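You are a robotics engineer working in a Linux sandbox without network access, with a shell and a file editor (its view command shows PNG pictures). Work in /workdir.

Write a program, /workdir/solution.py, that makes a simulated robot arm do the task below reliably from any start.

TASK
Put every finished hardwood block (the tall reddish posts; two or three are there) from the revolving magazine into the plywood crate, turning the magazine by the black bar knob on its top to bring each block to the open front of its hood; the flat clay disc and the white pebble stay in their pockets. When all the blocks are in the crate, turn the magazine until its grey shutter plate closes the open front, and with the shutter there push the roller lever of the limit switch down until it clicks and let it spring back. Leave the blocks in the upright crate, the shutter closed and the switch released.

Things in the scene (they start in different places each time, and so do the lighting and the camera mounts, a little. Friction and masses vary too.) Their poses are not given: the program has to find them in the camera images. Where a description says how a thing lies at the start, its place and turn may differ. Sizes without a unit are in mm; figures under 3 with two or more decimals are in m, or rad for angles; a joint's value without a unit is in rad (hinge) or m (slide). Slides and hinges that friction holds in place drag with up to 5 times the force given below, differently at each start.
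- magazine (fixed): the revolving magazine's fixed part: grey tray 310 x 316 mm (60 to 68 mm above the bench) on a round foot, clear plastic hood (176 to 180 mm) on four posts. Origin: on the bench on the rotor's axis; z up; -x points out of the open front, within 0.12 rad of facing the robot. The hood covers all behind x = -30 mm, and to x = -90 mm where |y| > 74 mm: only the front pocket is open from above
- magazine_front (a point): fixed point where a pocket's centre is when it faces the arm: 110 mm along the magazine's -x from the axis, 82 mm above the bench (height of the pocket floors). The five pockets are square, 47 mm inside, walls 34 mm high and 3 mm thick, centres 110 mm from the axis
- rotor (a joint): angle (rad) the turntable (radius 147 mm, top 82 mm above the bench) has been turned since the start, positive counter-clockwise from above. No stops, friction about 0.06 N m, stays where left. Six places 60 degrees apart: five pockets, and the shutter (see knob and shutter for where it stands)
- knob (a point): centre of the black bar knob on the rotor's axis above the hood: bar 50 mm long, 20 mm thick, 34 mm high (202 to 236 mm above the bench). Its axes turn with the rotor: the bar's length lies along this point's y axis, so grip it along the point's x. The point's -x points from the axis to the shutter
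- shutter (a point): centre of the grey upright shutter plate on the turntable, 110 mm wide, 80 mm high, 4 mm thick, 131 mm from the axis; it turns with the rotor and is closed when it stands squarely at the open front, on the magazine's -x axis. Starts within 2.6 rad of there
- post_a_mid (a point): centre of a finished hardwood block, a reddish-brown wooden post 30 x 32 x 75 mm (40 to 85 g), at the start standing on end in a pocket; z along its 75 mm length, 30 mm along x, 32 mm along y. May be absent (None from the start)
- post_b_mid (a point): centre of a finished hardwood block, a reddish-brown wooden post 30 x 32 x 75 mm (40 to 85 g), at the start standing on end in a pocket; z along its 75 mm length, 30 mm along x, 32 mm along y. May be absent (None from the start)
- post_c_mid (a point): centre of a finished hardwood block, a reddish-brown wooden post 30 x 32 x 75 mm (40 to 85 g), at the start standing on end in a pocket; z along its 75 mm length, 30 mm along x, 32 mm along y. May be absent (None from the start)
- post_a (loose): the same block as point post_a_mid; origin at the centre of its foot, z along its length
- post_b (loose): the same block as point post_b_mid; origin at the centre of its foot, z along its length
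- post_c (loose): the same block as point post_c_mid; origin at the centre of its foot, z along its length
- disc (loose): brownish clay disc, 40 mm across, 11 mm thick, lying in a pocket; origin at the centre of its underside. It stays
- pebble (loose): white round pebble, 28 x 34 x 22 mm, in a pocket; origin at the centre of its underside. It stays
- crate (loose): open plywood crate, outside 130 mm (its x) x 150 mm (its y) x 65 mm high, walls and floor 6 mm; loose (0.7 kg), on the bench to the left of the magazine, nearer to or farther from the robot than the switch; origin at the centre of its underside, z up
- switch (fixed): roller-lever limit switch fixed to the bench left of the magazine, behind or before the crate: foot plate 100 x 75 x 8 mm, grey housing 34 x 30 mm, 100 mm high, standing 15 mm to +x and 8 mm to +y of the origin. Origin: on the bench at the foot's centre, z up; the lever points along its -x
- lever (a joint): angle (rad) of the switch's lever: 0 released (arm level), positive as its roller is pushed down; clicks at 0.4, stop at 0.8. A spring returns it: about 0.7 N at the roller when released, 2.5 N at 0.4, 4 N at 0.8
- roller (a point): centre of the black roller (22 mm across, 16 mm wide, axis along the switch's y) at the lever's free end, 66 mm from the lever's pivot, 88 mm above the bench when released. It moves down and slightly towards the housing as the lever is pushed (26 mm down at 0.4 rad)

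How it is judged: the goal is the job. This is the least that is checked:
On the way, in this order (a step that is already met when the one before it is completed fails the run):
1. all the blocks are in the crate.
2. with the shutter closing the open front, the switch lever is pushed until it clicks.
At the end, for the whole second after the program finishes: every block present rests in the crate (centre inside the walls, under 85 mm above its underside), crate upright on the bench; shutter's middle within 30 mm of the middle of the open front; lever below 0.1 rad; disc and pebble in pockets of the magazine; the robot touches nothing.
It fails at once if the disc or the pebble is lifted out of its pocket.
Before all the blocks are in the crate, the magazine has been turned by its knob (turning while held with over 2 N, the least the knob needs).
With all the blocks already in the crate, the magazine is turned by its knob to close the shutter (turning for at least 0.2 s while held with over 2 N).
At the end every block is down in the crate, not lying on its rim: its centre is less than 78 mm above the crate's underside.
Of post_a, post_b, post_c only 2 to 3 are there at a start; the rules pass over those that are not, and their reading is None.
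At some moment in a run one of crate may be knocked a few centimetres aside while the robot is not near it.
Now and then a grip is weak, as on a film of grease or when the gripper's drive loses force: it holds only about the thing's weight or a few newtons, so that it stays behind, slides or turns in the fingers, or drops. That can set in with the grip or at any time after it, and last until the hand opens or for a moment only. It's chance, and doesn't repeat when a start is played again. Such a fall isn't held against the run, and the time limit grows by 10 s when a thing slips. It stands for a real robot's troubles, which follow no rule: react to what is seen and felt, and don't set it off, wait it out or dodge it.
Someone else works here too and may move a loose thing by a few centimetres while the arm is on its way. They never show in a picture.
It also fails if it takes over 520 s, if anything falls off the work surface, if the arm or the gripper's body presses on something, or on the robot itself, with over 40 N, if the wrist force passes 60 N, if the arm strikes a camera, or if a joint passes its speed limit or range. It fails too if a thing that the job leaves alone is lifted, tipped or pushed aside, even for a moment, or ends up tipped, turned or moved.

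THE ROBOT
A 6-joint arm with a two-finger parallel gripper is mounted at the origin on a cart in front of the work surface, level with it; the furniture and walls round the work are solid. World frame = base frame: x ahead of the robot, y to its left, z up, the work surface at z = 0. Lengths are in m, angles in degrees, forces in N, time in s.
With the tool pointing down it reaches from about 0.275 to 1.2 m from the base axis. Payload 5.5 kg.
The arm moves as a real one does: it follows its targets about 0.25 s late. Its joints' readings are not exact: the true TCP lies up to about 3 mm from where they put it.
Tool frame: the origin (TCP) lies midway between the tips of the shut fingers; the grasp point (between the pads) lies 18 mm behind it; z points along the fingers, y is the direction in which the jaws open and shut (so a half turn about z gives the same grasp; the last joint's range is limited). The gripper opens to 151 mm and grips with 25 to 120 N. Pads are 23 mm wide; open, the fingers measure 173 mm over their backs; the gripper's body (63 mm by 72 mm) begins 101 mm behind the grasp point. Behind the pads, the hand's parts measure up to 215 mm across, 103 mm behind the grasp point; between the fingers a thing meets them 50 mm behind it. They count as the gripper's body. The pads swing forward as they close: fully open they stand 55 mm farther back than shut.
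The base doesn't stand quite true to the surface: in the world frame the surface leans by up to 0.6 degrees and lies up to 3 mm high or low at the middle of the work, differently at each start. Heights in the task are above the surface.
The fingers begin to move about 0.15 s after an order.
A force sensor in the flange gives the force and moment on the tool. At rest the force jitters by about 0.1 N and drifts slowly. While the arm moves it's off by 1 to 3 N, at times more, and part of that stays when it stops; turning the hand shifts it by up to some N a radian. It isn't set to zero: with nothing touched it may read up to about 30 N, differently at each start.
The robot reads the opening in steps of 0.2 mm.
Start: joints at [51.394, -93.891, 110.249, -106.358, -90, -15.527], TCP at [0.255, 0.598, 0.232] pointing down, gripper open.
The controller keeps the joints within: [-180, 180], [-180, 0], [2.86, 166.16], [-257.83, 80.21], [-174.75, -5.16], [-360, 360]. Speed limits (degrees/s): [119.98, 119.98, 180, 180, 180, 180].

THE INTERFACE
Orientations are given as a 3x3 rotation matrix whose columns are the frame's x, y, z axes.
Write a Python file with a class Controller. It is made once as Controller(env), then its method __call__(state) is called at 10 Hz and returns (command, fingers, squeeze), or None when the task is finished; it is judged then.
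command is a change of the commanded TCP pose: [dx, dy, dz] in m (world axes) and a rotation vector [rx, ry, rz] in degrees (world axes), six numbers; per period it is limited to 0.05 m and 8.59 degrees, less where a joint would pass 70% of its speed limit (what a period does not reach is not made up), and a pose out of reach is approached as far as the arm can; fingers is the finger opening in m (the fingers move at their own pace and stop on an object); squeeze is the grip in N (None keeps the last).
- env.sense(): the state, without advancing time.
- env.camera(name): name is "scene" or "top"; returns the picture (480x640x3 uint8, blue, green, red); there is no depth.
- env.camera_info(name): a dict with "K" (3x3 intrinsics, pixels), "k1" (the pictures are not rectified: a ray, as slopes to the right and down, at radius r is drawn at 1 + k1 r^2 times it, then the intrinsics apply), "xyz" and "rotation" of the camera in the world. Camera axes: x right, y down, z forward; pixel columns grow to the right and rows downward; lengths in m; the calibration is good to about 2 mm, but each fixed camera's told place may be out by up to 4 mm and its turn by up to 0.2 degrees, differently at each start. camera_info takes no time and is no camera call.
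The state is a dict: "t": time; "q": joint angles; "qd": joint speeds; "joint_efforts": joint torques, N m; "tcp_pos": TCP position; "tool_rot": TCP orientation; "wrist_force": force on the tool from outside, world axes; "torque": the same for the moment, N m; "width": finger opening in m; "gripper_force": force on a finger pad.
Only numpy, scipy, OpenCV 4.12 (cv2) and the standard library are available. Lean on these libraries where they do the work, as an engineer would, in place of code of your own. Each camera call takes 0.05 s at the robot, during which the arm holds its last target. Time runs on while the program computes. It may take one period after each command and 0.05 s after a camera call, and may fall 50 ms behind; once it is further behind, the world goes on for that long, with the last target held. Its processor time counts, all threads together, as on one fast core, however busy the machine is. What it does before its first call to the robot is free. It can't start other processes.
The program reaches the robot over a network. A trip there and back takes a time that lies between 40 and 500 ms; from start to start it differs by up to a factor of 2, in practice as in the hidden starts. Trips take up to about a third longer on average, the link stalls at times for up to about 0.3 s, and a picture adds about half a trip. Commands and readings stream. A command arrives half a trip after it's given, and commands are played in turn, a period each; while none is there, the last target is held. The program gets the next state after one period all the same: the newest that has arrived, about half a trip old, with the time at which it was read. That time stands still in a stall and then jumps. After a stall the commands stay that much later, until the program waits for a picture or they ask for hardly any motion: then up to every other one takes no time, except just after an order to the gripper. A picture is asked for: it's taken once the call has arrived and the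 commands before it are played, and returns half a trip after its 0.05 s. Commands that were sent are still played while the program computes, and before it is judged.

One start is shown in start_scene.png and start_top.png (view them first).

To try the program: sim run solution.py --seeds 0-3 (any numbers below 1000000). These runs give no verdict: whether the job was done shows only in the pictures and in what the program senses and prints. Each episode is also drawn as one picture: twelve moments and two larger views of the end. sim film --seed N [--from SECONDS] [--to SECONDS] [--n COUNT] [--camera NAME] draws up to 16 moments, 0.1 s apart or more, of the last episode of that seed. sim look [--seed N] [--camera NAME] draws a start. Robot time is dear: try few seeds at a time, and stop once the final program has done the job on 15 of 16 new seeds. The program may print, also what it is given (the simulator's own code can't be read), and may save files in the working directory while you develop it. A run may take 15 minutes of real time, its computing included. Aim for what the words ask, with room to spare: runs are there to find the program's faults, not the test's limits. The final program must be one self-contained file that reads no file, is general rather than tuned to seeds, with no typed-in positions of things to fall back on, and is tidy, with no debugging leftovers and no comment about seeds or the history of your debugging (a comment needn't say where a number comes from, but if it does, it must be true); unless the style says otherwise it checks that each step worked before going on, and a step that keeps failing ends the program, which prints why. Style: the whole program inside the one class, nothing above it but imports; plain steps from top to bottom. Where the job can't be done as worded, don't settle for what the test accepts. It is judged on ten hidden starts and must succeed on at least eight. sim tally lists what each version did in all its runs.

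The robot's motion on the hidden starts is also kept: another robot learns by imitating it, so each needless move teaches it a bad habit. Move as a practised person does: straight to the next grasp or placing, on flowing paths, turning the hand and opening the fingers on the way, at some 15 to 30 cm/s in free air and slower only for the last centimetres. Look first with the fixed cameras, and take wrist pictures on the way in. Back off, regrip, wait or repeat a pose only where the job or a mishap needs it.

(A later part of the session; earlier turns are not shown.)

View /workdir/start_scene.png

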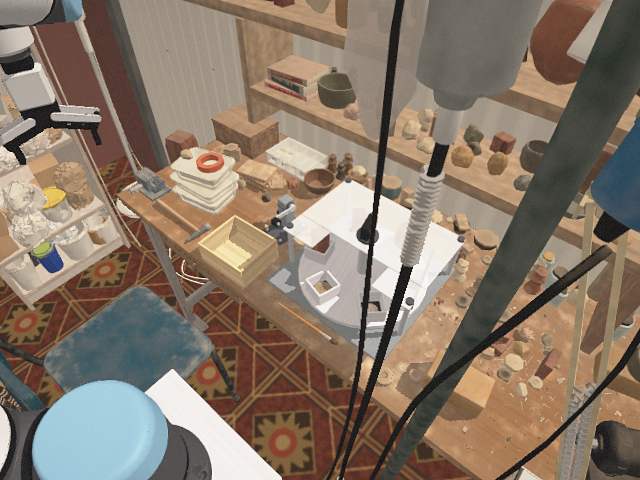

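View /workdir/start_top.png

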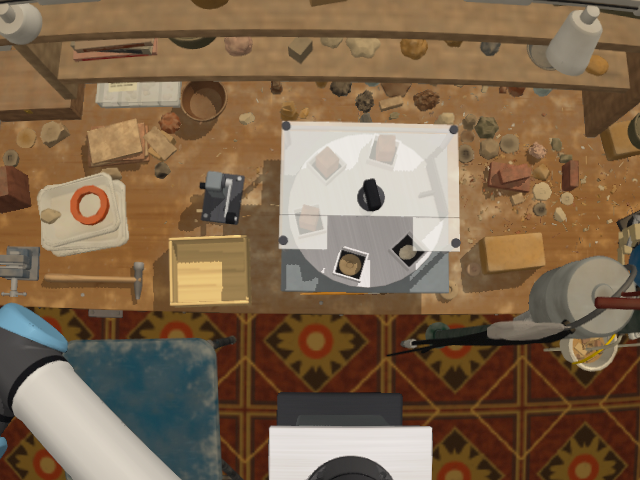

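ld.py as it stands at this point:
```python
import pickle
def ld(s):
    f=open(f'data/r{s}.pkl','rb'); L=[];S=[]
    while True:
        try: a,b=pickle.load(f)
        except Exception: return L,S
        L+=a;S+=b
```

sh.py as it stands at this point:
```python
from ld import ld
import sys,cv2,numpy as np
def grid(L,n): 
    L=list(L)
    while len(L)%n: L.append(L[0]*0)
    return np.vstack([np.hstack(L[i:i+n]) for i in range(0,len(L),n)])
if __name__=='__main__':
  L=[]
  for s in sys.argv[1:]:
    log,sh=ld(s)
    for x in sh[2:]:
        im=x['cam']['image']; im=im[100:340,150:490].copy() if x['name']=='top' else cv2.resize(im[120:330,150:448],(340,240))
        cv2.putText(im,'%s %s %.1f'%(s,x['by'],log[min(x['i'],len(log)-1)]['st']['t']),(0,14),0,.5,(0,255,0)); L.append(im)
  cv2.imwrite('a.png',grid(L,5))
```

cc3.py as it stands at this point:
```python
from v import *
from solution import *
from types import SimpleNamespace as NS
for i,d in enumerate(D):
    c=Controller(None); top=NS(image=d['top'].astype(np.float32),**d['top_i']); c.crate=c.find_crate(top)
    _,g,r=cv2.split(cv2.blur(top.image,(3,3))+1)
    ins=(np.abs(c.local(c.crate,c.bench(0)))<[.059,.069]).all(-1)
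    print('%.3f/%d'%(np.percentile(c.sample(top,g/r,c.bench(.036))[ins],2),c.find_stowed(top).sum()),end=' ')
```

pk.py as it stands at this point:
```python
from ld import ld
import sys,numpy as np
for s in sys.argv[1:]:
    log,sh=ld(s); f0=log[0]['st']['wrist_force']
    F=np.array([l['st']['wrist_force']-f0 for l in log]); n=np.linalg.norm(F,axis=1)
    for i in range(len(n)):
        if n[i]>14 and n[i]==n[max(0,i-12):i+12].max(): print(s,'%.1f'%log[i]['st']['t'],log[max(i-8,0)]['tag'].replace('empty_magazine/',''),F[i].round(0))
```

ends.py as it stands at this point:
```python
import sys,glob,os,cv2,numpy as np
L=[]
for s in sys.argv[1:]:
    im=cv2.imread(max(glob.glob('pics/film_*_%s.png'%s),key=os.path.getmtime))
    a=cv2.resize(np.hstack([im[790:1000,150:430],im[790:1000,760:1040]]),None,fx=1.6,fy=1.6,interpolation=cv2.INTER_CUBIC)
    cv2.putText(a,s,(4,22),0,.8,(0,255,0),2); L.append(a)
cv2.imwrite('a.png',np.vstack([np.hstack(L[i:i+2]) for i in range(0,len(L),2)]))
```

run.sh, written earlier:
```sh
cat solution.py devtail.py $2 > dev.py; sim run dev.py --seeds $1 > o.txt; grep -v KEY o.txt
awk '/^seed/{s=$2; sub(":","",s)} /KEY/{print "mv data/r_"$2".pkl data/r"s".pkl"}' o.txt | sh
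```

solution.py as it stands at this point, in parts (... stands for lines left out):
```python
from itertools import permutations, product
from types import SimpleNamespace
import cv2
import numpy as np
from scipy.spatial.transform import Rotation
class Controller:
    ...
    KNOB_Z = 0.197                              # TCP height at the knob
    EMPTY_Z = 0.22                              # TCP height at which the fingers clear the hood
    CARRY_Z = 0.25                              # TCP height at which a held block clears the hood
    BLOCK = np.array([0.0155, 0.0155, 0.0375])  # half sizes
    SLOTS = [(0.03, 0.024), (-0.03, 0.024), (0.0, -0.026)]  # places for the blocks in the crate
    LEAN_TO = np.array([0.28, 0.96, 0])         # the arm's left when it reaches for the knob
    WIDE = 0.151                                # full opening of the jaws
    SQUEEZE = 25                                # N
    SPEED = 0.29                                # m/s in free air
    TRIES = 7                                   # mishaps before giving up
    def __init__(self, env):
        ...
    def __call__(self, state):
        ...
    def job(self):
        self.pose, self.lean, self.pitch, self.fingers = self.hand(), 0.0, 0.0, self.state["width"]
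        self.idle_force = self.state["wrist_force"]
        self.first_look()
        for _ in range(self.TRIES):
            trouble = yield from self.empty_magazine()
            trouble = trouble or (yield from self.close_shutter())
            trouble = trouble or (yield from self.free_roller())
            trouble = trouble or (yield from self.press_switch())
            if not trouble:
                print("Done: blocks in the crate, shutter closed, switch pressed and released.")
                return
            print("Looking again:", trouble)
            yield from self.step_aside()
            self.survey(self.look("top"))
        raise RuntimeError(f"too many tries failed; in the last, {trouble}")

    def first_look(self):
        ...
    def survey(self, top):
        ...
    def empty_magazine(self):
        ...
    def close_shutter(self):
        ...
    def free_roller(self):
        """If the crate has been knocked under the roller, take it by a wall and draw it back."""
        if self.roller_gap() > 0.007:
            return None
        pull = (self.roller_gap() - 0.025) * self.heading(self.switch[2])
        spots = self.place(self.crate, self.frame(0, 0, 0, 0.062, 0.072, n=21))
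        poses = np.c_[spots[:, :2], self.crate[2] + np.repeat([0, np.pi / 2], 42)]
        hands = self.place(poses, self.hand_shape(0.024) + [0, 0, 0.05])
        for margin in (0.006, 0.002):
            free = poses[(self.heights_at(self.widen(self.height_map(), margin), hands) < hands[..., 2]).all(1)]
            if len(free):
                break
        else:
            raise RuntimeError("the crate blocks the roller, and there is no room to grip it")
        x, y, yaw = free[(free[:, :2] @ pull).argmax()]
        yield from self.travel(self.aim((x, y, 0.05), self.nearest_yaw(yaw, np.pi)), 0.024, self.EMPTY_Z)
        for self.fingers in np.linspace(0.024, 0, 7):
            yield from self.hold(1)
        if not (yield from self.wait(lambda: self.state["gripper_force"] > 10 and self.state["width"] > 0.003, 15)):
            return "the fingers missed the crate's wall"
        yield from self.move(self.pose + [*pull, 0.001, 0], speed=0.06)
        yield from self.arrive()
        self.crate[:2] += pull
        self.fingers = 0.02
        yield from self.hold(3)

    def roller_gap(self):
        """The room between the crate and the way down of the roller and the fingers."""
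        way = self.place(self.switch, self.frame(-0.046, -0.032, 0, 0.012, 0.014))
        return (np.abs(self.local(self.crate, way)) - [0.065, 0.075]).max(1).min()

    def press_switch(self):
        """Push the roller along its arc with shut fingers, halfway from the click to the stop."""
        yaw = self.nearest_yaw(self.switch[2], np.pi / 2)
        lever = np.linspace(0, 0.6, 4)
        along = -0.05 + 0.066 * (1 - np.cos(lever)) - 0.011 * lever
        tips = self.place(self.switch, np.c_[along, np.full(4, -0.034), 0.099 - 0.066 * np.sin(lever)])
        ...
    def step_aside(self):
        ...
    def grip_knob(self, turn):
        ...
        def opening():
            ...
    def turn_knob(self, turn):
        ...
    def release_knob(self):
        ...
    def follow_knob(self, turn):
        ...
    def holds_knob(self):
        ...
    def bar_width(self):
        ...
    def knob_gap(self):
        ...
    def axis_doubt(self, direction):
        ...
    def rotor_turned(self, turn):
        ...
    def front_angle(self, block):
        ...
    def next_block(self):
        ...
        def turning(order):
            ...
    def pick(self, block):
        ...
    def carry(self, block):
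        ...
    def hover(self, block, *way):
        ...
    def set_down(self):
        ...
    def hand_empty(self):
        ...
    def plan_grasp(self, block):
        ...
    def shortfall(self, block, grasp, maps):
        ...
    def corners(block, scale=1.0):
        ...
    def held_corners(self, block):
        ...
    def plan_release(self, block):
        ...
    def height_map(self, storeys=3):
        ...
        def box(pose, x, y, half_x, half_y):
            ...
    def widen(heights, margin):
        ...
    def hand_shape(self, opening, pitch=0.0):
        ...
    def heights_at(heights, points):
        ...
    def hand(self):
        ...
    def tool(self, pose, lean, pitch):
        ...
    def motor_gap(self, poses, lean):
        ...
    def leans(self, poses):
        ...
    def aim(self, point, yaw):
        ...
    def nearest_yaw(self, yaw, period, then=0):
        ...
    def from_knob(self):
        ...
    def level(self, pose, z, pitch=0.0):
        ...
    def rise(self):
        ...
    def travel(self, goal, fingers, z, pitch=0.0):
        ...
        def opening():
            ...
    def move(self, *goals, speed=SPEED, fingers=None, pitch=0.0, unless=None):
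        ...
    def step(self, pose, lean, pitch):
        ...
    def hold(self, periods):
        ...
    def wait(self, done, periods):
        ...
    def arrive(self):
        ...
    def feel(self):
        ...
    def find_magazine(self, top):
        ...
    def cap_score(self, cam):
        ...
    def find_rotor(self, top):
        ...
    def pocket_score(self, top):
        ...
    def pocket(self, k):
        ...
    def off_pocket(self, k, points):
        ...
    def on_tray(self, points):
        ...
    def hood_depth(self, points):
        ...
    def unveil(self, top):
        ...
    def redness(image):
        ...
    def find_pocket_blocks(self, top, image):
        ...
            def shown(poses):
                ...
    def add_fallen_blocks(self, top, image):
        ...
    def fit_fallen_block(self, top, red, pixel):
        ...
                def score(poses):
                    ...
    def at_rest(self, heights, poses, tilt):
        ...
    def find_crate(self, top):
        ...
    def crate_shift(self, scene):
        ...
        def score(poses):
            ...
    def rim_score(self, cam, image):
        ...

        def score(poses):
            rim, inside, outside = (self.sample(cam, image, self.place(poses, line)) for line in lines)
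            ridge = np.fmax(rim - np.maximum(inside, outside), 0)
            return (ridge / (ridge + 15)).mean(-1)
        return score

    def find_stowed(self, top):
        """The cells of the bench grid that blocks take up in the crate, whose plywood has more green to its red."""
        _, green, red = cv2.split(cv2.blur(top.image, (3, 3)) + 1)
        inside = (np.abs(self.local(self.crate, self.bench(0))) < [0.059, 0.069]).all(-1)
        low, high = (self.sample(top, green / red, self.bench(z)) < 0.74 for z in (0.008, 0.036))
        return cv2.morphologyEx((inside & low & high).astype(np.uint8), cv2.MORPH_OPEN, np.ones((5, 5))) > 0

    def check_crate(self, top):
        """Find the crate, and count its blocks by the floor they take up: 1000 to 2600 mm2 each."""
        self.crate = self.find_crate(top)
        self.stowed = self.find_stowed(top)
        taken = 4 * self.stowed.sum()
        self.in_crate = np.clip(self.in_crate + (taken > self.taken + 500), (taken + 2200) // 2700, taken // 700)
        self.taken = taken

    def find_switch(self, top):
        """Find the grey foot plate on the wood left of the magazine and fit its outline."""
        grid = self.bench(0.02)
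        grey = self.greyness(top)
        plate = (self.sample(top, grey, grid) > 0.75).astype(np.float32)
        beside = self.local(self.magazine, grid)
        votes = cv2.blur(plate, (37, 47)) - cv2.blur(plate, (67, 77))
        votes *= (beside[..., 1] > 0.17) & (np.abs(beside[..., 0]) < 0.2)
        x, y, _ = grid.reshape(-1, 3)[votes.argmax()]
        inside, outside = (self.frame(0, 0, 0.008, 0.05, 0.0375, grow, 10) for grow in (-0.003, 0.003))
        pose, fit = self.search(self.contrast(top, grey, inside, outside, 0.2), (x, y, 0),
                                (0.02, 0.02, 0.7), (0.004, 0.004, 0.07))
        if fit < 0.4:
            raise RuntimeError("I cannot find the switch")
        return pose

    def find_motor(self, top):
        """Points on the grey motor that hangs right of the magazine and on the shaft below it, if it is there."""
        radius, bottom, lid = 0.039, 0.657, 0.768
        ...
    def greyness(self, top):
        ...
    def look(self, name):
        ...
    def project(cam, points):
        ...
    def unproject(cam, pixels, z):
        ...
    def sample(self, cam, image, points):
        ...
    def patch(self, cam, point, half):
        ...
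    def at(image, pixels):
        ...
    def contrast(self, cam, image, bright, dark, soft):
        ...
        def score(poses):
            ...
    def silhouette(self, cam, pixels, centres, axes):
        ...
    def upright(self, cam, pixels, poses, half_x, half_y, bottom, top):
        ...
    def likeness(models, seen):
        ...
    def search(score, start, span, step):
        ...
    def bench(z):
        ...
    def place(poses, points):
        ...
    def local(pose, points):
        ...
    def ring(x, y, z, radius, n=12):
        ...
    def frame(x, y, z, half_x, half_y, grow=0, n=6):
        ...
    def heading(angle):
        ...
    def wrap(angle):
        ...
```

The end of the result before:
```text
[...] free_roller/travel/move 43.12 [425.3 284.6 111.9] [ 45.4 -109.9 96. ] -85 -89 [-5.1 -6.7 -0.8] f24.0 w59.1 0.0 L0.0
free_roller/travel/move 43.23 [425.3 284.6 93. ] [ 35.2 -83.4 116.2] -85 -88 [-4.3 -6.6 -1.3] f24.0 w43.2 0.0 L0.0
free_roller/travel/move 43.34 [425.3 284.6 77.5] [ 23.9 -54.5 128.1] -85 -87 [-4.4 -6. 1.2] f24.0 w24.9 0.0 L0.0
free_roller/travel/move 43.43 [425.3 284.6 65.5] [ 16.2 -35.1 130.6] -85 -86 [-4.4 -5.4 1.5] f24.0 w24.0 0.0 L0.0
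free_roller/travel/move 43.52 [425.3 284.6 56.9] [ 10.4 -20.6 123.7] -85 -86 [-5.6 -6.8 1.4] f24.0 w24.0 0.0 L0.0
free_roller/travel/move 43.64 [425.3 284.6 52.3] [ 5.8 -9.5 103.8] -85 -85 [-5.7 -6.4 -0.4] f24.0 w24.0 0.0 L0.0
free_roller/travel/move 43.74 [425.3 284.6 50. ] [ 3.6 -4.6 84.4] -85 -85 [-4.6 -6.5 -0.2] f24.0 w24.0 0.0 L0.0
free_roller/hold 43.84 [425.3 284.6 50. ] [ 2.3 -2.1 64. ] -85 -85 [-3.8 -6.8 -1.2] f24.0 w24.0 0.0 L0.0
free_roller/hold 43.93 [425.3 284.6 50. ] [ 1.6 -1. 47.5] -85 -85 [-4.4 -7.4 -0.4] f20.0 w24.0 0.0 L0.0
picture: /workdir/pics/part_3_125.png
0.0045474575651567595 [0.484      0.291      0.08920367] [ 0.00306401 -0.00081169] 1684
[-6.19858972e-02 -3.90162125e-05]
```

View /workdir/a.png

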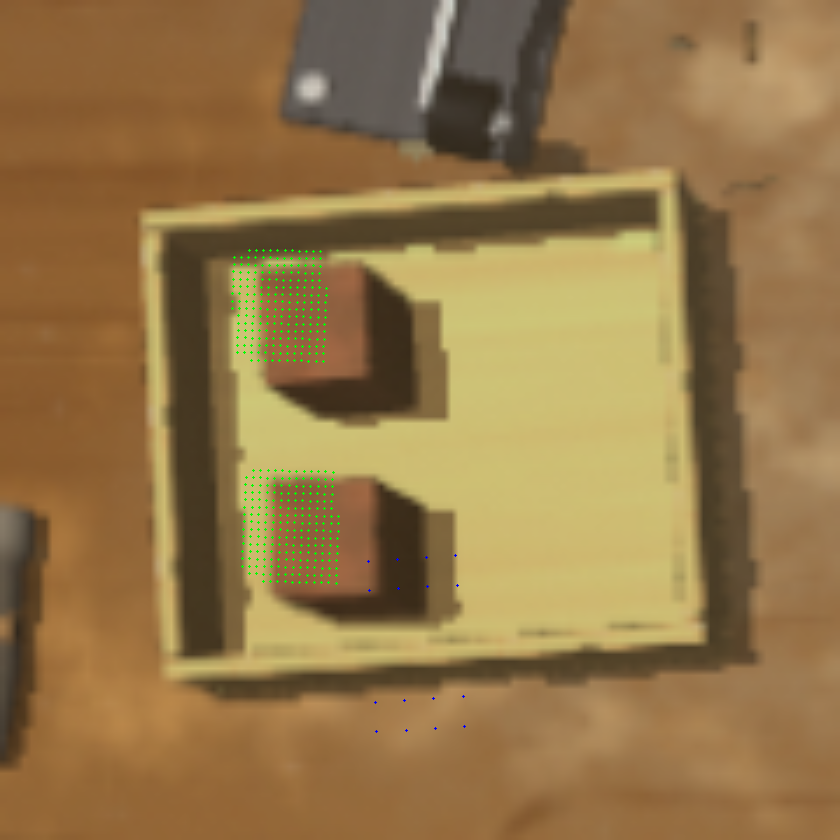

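```bash
cd /workdir && cat > cc7.py <<'E'
from ld import ld
import sys,cv2,numpy as np
from types import SimpleNamespace as NS
from solution import Controller
from sh import grid
L=[]
for s in '125 114 36 104 105 100 102 0 1 2 3 4 5 6 7 8 9 10 11 12 13 15 24 25'.split():
  log,sh=ld(s)
  x=[x for x in sh[2:] if x['name']=='top' and x['by']!='press_switch'][-1]
  c=Controller(None); top=NS(**x['cam']); top.image=top.image.astype(np.float32)
  c.crate=c.find_crate(top); sm=cv2.blur(top.image,(3,3))
  px=c.patch(top,np.r_[c.crate[:2],.06],50); px=px[(np.abs(c.local(c.crate,c.unproject(top,px,.065)))<[.063,.073]).all(1)]
  b,g,r=c.at(sm,px).T; im=np.full((240,256,3),255,np.uint8); im[:,0]=im[0]=0
  cv2.line(im,(0,120),(255,120),(0,200,0)); cv2.line(im,(0,120-4*4),(255,int(120-4*(4-.03*255))),(0,0,255))
  im[np.clip(120-4*(g-.74*r),0,239).astype(int),r.astype(int)]=0; cv2.putText(im,s,(3,15),0,.5,(255,0,0)); L.append(im)
cv2.imwrite('a.png',grid(L,6))
E
python3 cc7.py
```

View /workdir/a.png

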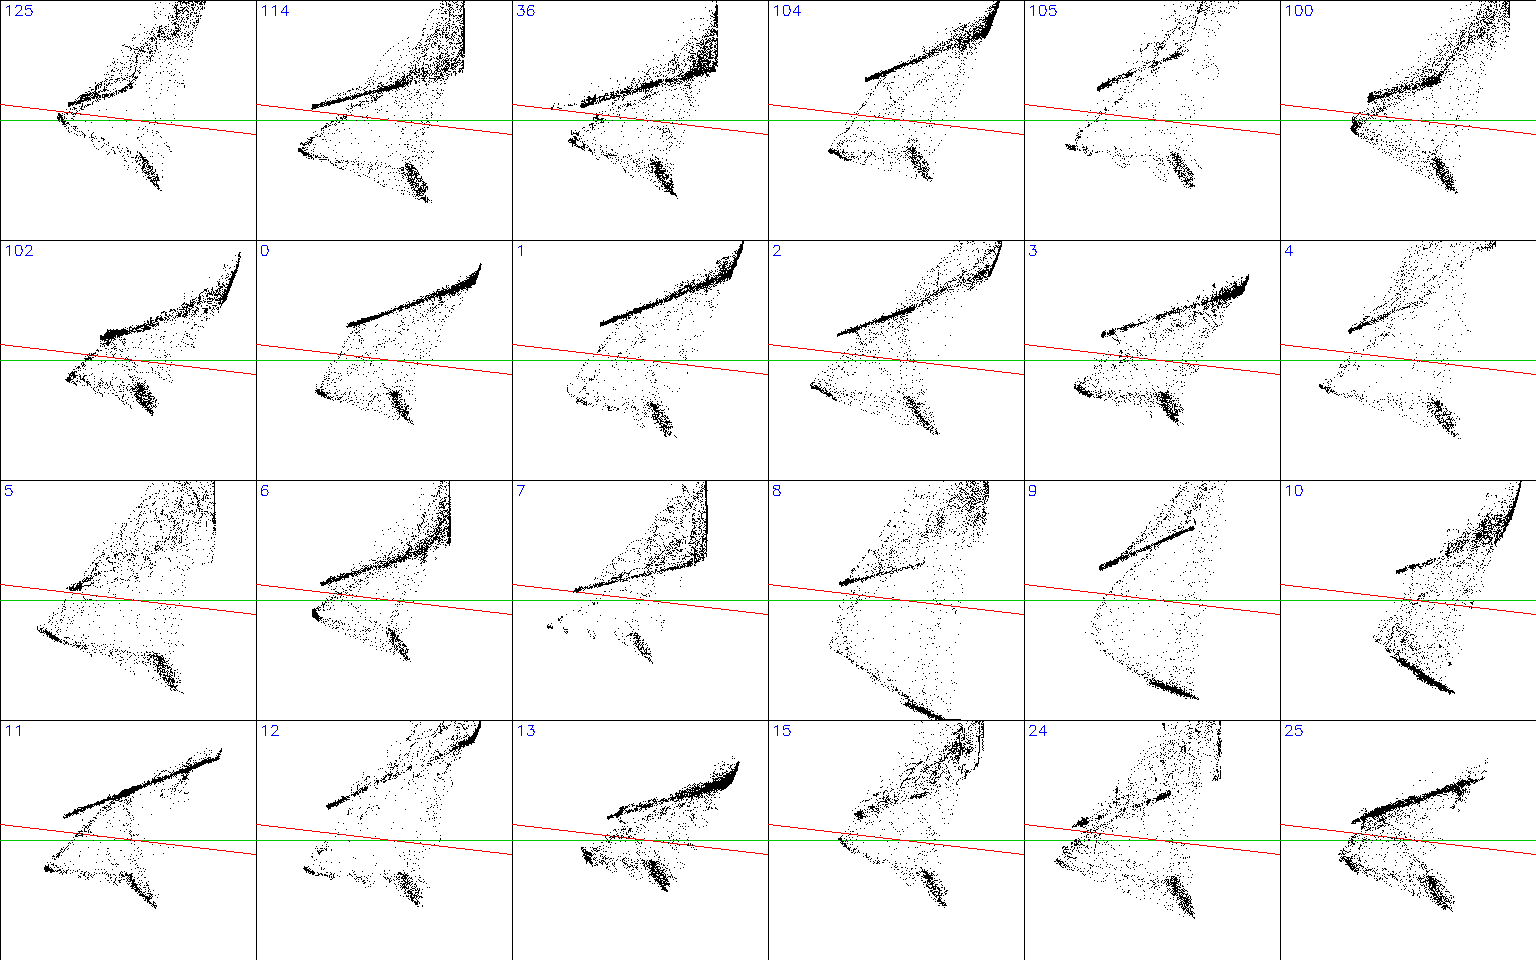

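```bash
cd /workdir && python3 - <<'E'
s=open('solution.py').read()
def rep(a,b):
    global s
    assert s.count(a)==1,a
    s=s.replace(a,b)
a=s.index("        low, high = (self.sample(top, green / red"); b=s.index("    def check_crate")
s=s[:a]+'''        foot, waist, head = (np.uint8(inside & (self.sample(top, green / red, self.bench(z)) < 0.74))
                             for z in (0.008, 0.036, 0.081))
        # Dark sides may not show their colour, so a small patch is the top of a standing block.
        _, labels, stats, _ = cv2.connectedComponentsWithStats(cv2.morphologyEx(head, cv2.MORPH_OPEN, np.ones((5, 5))))
        tops = 4 * stats[labels, cv2.CC_STAT_AREA] < 1400
        return cv2.morphologyEx(foot & waist | tops, cv2.MORPH_OPEN, np.ones((5, 5))) > 0

'''+s[b:]
rep('''        x, y, yaw = free[(free[:, :2] @ pull).argmax()]
''','''        from_blocks = np.linalg.norm(free[:, None, :2] - self.bench(0)[self.stowed, :2], axis=-1).min(1, initial=0.035)
        from_front = np.linalg.norm(free[:, :2] - self.crate[:2] + 0.062 * self.heading(self.switch[2]), axis=1)
        x, y, yaw = free[(from_blocks - 0.2 * from_front).argmax()]
''')
open('solution.py','w').write(s)
E
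awk 'length>120' solution.py
cat > fr3.py <<'E'
from ld import ld
import sys,cv2,numpy as np
from types import SimpleNamespace as NS
from solution import Controller
from sh import grid
class C(Controller):
    def roller_gap(s): return 0
    def travel(s,g,*a): s.g=g; yield
L=[]
for s in '125 114 36 104 105 100 102 0 1 2 3 4 5 6 7 8 9 10 11 12 13 15 24 25'.split():
  log,sh=ld(s); n=t=0; print(s,end=': ')
  for x in [x for x in sh[2:] if x['name']=='top' and x['by']!='press_switch']:
    c=C(None); c.__dict__.update(x['vars']); c.in_crate,c.taken=n,t; top=NS(**x['cam']); top.image=top.image.astype(np.float32)
    c.check_crate(top); n,t=c.in_crate,c.taken; print('%d(%d)'%(t,n),end=' ')
  print()
  next(c.free_roller()); p=c.g; p[:2]-=c.axis-c.magazine[:2]
  u,v=c.project(top,np.r_[c.crate[:2],.05]).astype(int); im=cv2.resize(x['cam']['image'][v-48:v+48,u-48:u+48],None,fx=3,fy=3)
  def dots(P,col,r):
    for q in c.project(top,P): cv2.circle(im,tuple(np.round((q-[u-48,v-48])*3+1).astype(int)),r,col,-1)
  dots(c.bench(.081)[c.stowed],(0,255,0),0); h=c.place(p[[0,1,3]],c.hand_shape(.024))[:16]; h[:,2]=.075; dots(h,(255,0,0),1); L.append(im)
cv2.imwrite('a.png',grid(L,6))
E
python3 fr3.py; python3 cc3.py
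```

View /workdir/a.png

```text
125: 0(0) 1388(1) 2800(2) 
114: 0(0) 1300(1) 2948(2) 4788(3) 
36: 0(0) 1292(1) 2936(2) 4556(3) 4732(3) 
104: 0(0) 1404(1) 1348(1) 2656(2) 
105: 0(0) 1728(1) 3292(2) 
100: 0(0) 1228(1) 3204(2) 3920(3) 
102: 0(0) 1744(1) 3308(2) 4804(3) 
0: 0(0) 1348(1) 2604(2) 
1: 0(0) 1680(1) 3164(2) 
2: 0(0) 1436(1) 2772(2) 
3: 0(0) 1408(1) 2632(2) 4508(3) 
4: 0(0) 1616(1) 3080(2) 
5: 0(0) 1284(1) 1284(1) 1284(1) 2684(2) 3952(3) 
6: 0(0) 1396(1) 2640(2) 
7: 0(0) 0(0) 0(0) 0(0) 0(0) 1524(1) 1516(1) 1516(1) 1516(1) 1516(1) 1584(1) 1516(1) 1584(1) 1516(1) 1520(1) 
8: 0(0) 0(0) 0(0) 1956(1) 1956(1) 1960(1) 4184(2) 
9: 0(0) 0(0) 0(0) 0(0) 2100(1) 2096(1) 2084(1) 3876(2) 3868(2) 3864(2) 
10: 0(0) 0(0) 0(0) 2076(1) 2072(1) 2080(1) 4208(2) 4244(2) 4188(2) 6300(3) 
11: 0(0) 1320(1) 1348(1) 3048(2) 
12: 0(0) 1808(1) 3412(2) 
13: 0(0) 1284(1) 3016(2) 4712(3) 
15: 0(0) 1464(1) 2844(2) 
24: 0(0) 0(0) 1316(1) 2996(2) 2744(2) 4348(3) 
25: 0(0) 1408(1) 2744(2) 4080(3) 
0.826/0 0.834/0 0.827/0 0.815/0 0.844/0 0.786/0 0.807/0 0.785/0 0.796/0 0.844/0 0.805/0 0.831/0 0.853/0 0.800/0 0.818/0 0.822/0 0.846/0 0.787/0 0.775/0 0.839/0 0.834/0 0.866/0 0.823/0 0.817/0 0.814/0 0.809/0 0.803/0 0.824/0 0.832/0 0.786/0 0.831/0 0.803/0 0.841/0 0.873/0 0.782/0 0.807/0 0.797/0 0.808/0 0.852/0 0.812/0
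```

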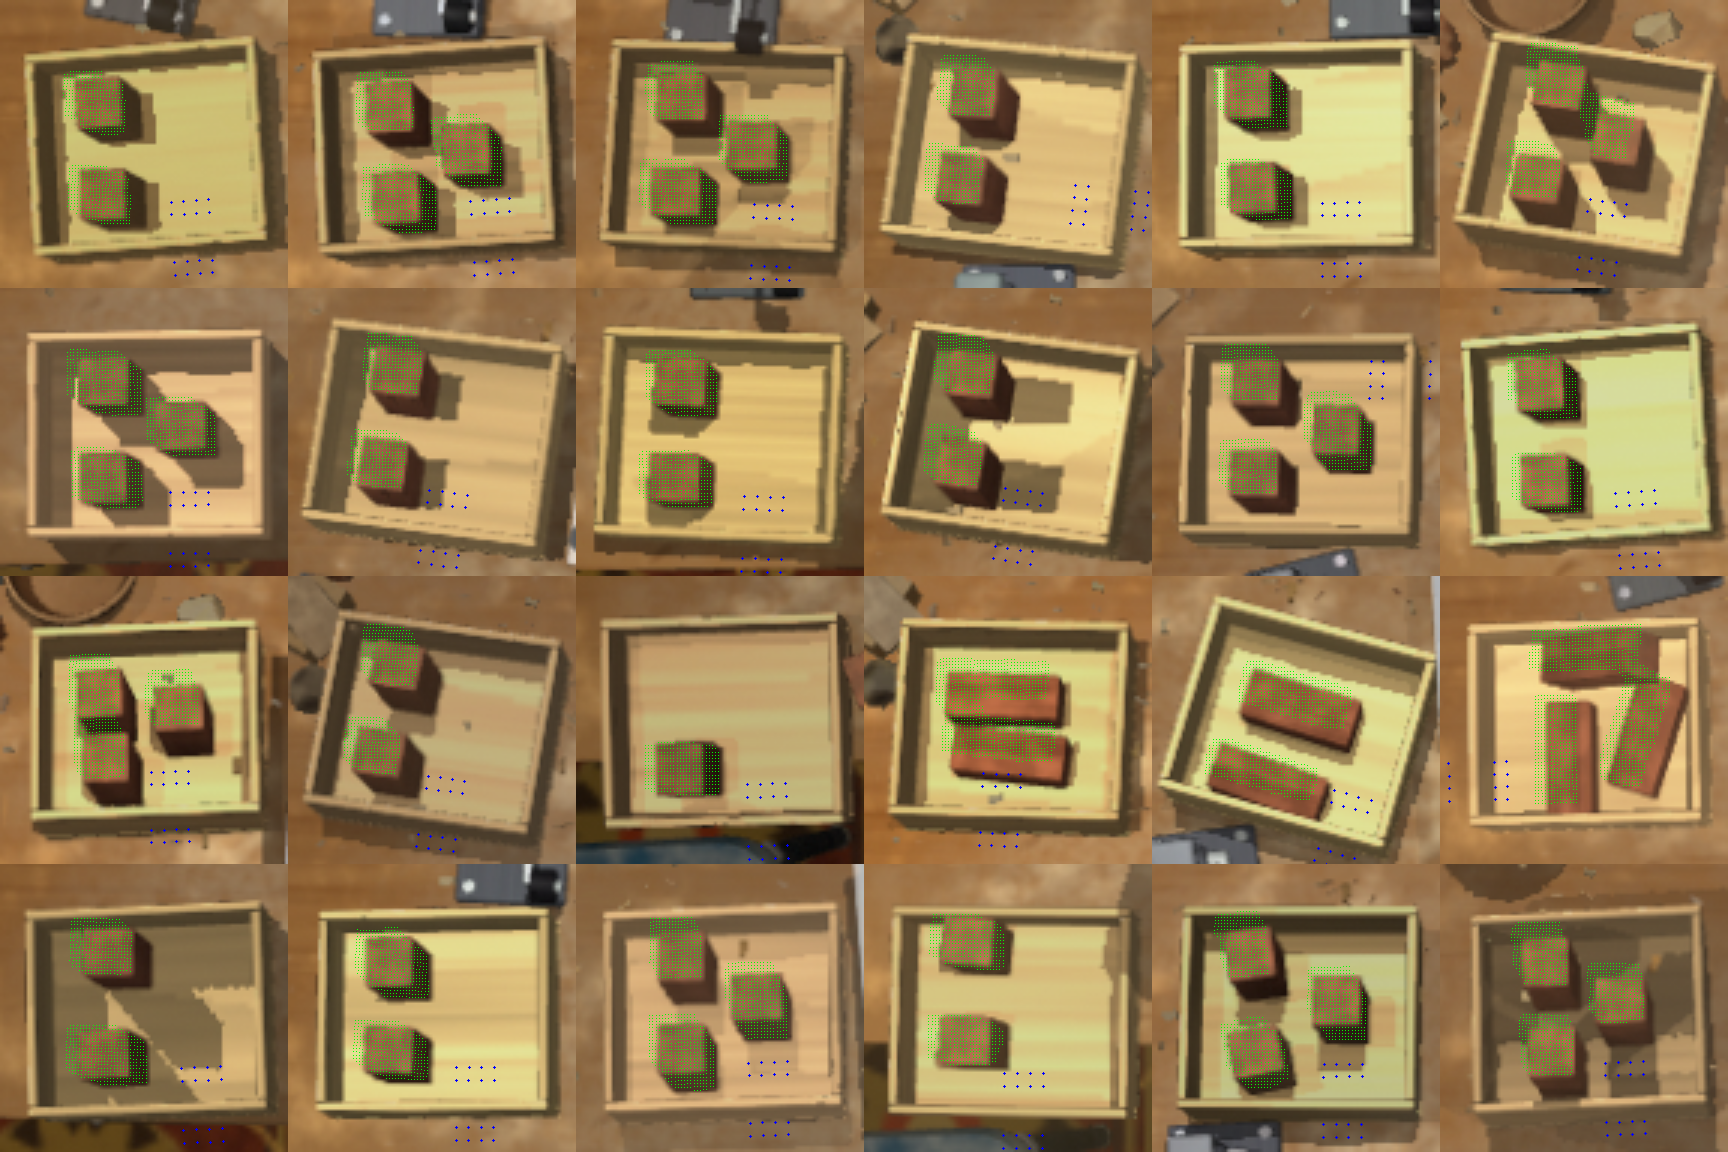

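```bash
cd /workdir && python3 - <<'E'
s=open('solution.py').read()
a=s.index("    def find_stowed"); b=s.index("    def find_switch")
s=s[:a]+'''    def check_crate(self, top):
        """Find the crate and the grid cells that its blocks take up; plywood has more green to its red."""
        self.crate = self.find_crate(top)
        _, green, red = cv2.split(cv2.blur(top.image, (3, 3)) + 1)
        inside = (np.abs(self.local(self.crate, self.bench(0))) < [0.059, 0.069]).all(-1)
        foot, waist, head = (np.uint8(inside & (self.sample(top, green / red, self.bench(z)) < 0.74))
                             for z in (0.008, 0.036, 0.081))
        floor, head = (cv2.morphologyEx(mask, cv2.MORPH_OPEN, np.ones((5, 5))) for mask in (foot & waist, head))
        # Dark sides may not show their colour, so a small patch is the top of a standing block.
        _, labels, stats, _ = cv2.connectedComponentsWithStats(head)
        self.stowed = (floor > 0) | (4 * stats[labels, cv2.CC_STAT_AREA] < 1300)
        self.count_stowed(floor)

    def count_stowed(self, floor):
        """Count the blocks in the crate by their patches of floor and its growth: 800 to 2600 mm2 each."""
        taken = 4 * np.count_nonzero(floor)
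        patches = cv2.connectedComponents(cv2.erode(floor, np.ones((9, 9))))[0] - 1
        least = max(patches, (taken + 2200) // 2700)
        self.in_crate = np.clip(self.in_crate + (taken > self.taken + 500), least, taken // 600)
        self.taken = taken

'''+s[b:]
open('solution.py','w').write(s)
E
awk 'length>120' solution.py; grep -n find_stowed solution.py; python3 fr3.py; sh run.sh 125; python3 pk.py 125
```

View /workdir/a.png

```text
125: 0(0) 804(1) 1684(2) 
114: 0(0) 1300(1) 2496(2) 3832(3) 
36: 0(0) 1292(1) 2508(2) 3672(3) 3768(3) 
104: 0(0) 1404(1) 1348(1) 2656(2) 
105: 0(0) 1192(1) 2284(2) 
100: 0(0) 1228(1) 2516(2) 3920(3) 
102: 0(0) 1260(1) 2368(2) 3480(3) 
0: 0(0) 1348(1) 2604(2) 
1: 0(0) 1212(1) 2332(2) 
2: 0(0) 1436(1) 2772(2) 
3: 0(0) 1408(1) 2632(2) 3936(3) 
4: 0(0) 1172(1) 2248(2) 
5: 0(0) 1284(1) 1284(1) 1284(1) 2684(2) 3952(3) 
6: 0(0) 1396(1) 2640(2) 
7: 0(0) 0(0) 0(0) 0(0) 0(0) 1120(1) 1116(1) 1112(1) 1116(1) 1112(1) 1172(1) 1112(1) 1176(1) 1112(1) 1112(1) 
8: 0(0) 0(0) 0(0) 1956(1) 1956(1) 1960(1) 4184(2) 
9: 0(0) 0(0) 0(0) 0(0) 2100(1) 2096(1) 2084(1) 3876(2) 3868(2) 3864(2) 
10: 0(0) 0(0) 0(0) 2076(1) 2072(1) 2080(1) 4208(2) 4244(2) 4188(2) 6300(3) 
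11: 0(0) 1320(1) 1348(1) 2560(2) 
12: 0(0) 1188(1) 2240(2) 
13: 0(0) 1284(1) 2520(2) 3656(3) 
15: 0(0) 908(1) 1876(2) 
24: 0(0) 0(0) 1316(1) 2424(2) 2244(2) 3352(3) 
25: 0(0) 1408(1) 2744(2) 4080(3) 
seed 125: ran (54.73 s, 0.57 s of it while the program computed)
  peaks (forces smoothed over 0.04 s; joint_speed as a share of its limit): {'wrist_N': 15.27, 'joint_speed': 0.5}; upsets: ['crate was moved 32 mm at 3.0 s']
  printed:
    Done: blocks in the crate, shutter closed, switch pressed and released.
    felt-seen [ 3.4 -0.3] felt-top [ 3.1 -0.8] maxlean 0.0 n 2
seed 125 drawn, picture: /workdir/pics/film_107_125.png
1 run
125 45.4 free_roller/wait/hold [-10.  -8.  11.]
```

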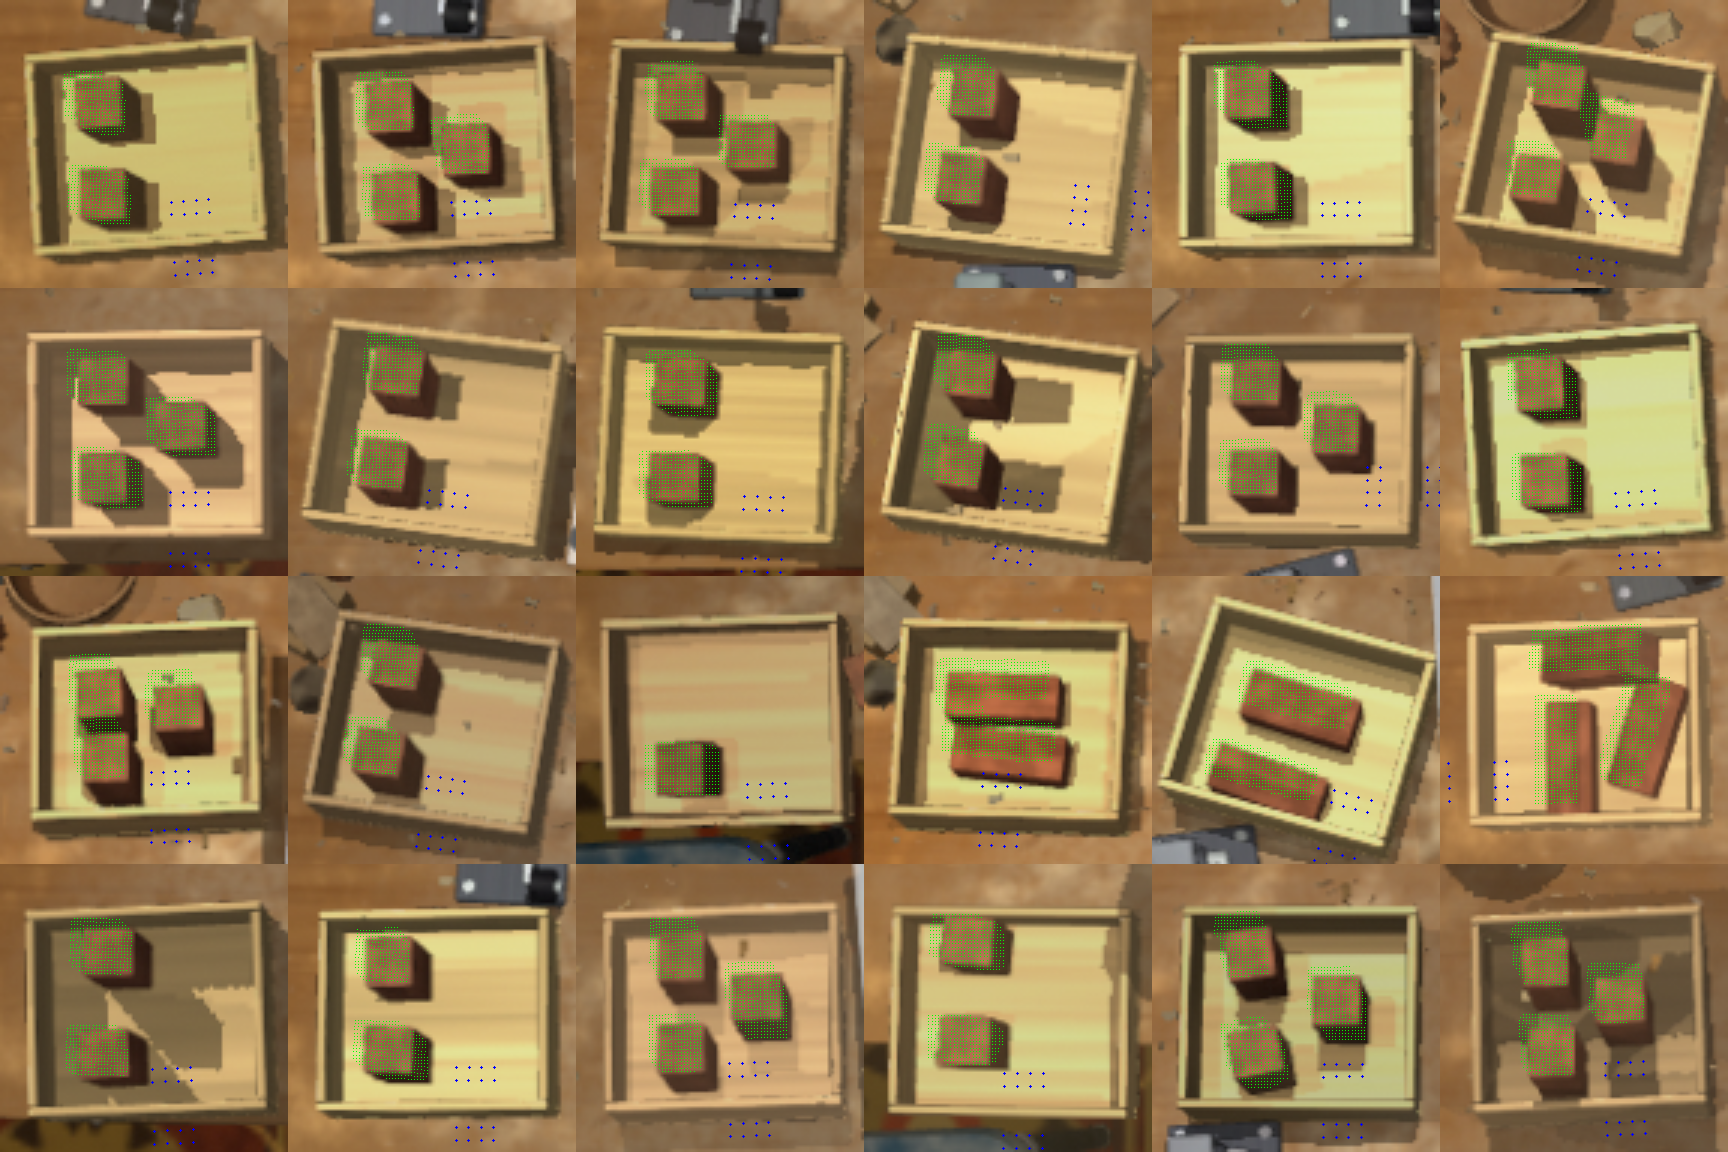

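```bash
cd /workdir && cp solution.py v_final5.py; sim run solution.py --seeds 128-131 | grep -v drawn; python3 ends.py 128 129 130 131
```

View /workdir/a.png

```text
seed 128: ran (56.09 s, 0.55 s of it while the program computed)
  peaks (forces smoothed over 0.04 s; joint_speed as a share of its limit): {'wrist_N': 15.94, 'joint_speed': 0.4}
  printed:
    Done: blocks in the crate, shutter closed, switch pressed and released.
seed 129: ran (54.33 s, 0.54 s of it while the program computed)
  peaks (forces smoothed over 0.04 s; joint_speed as a share of its limit): {'wrist_N': 14.11, 'joint_speed': 0.4}; upsets: ['crate knocked at 34.7 s']
  printed:
    Done: blocks in the crate, shutter closed, switch pressed and released.
seed 130: ran (52.08 s, 0.54 s of it while the program computed)
  peaks (forces smoothed over 0.04 s; joint_speed as a share of its limit): {'wrist_N': 18.5, 'joint_speed': 0.4}; upsets: ['crate was moved 34 mm at 3.3 s', 'crate knocked at 9.5 s']
  printed:
    Done: blocks in the crate, shutter closed, switch pressed and released.
seed 131: ran (65.43 s, 0.68 s of it while the program computed)
  peaks (forces smoothed over 0.04 s; joint_speed as a share of its limit): {'wrist_N': 15.04, 'joint_speed': 0.5}; upsets: ['crate knocked at 21.6 s']
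  printed:
    Done: blocks in the crate, shutter closed, switch pressed and released.
4 run
```

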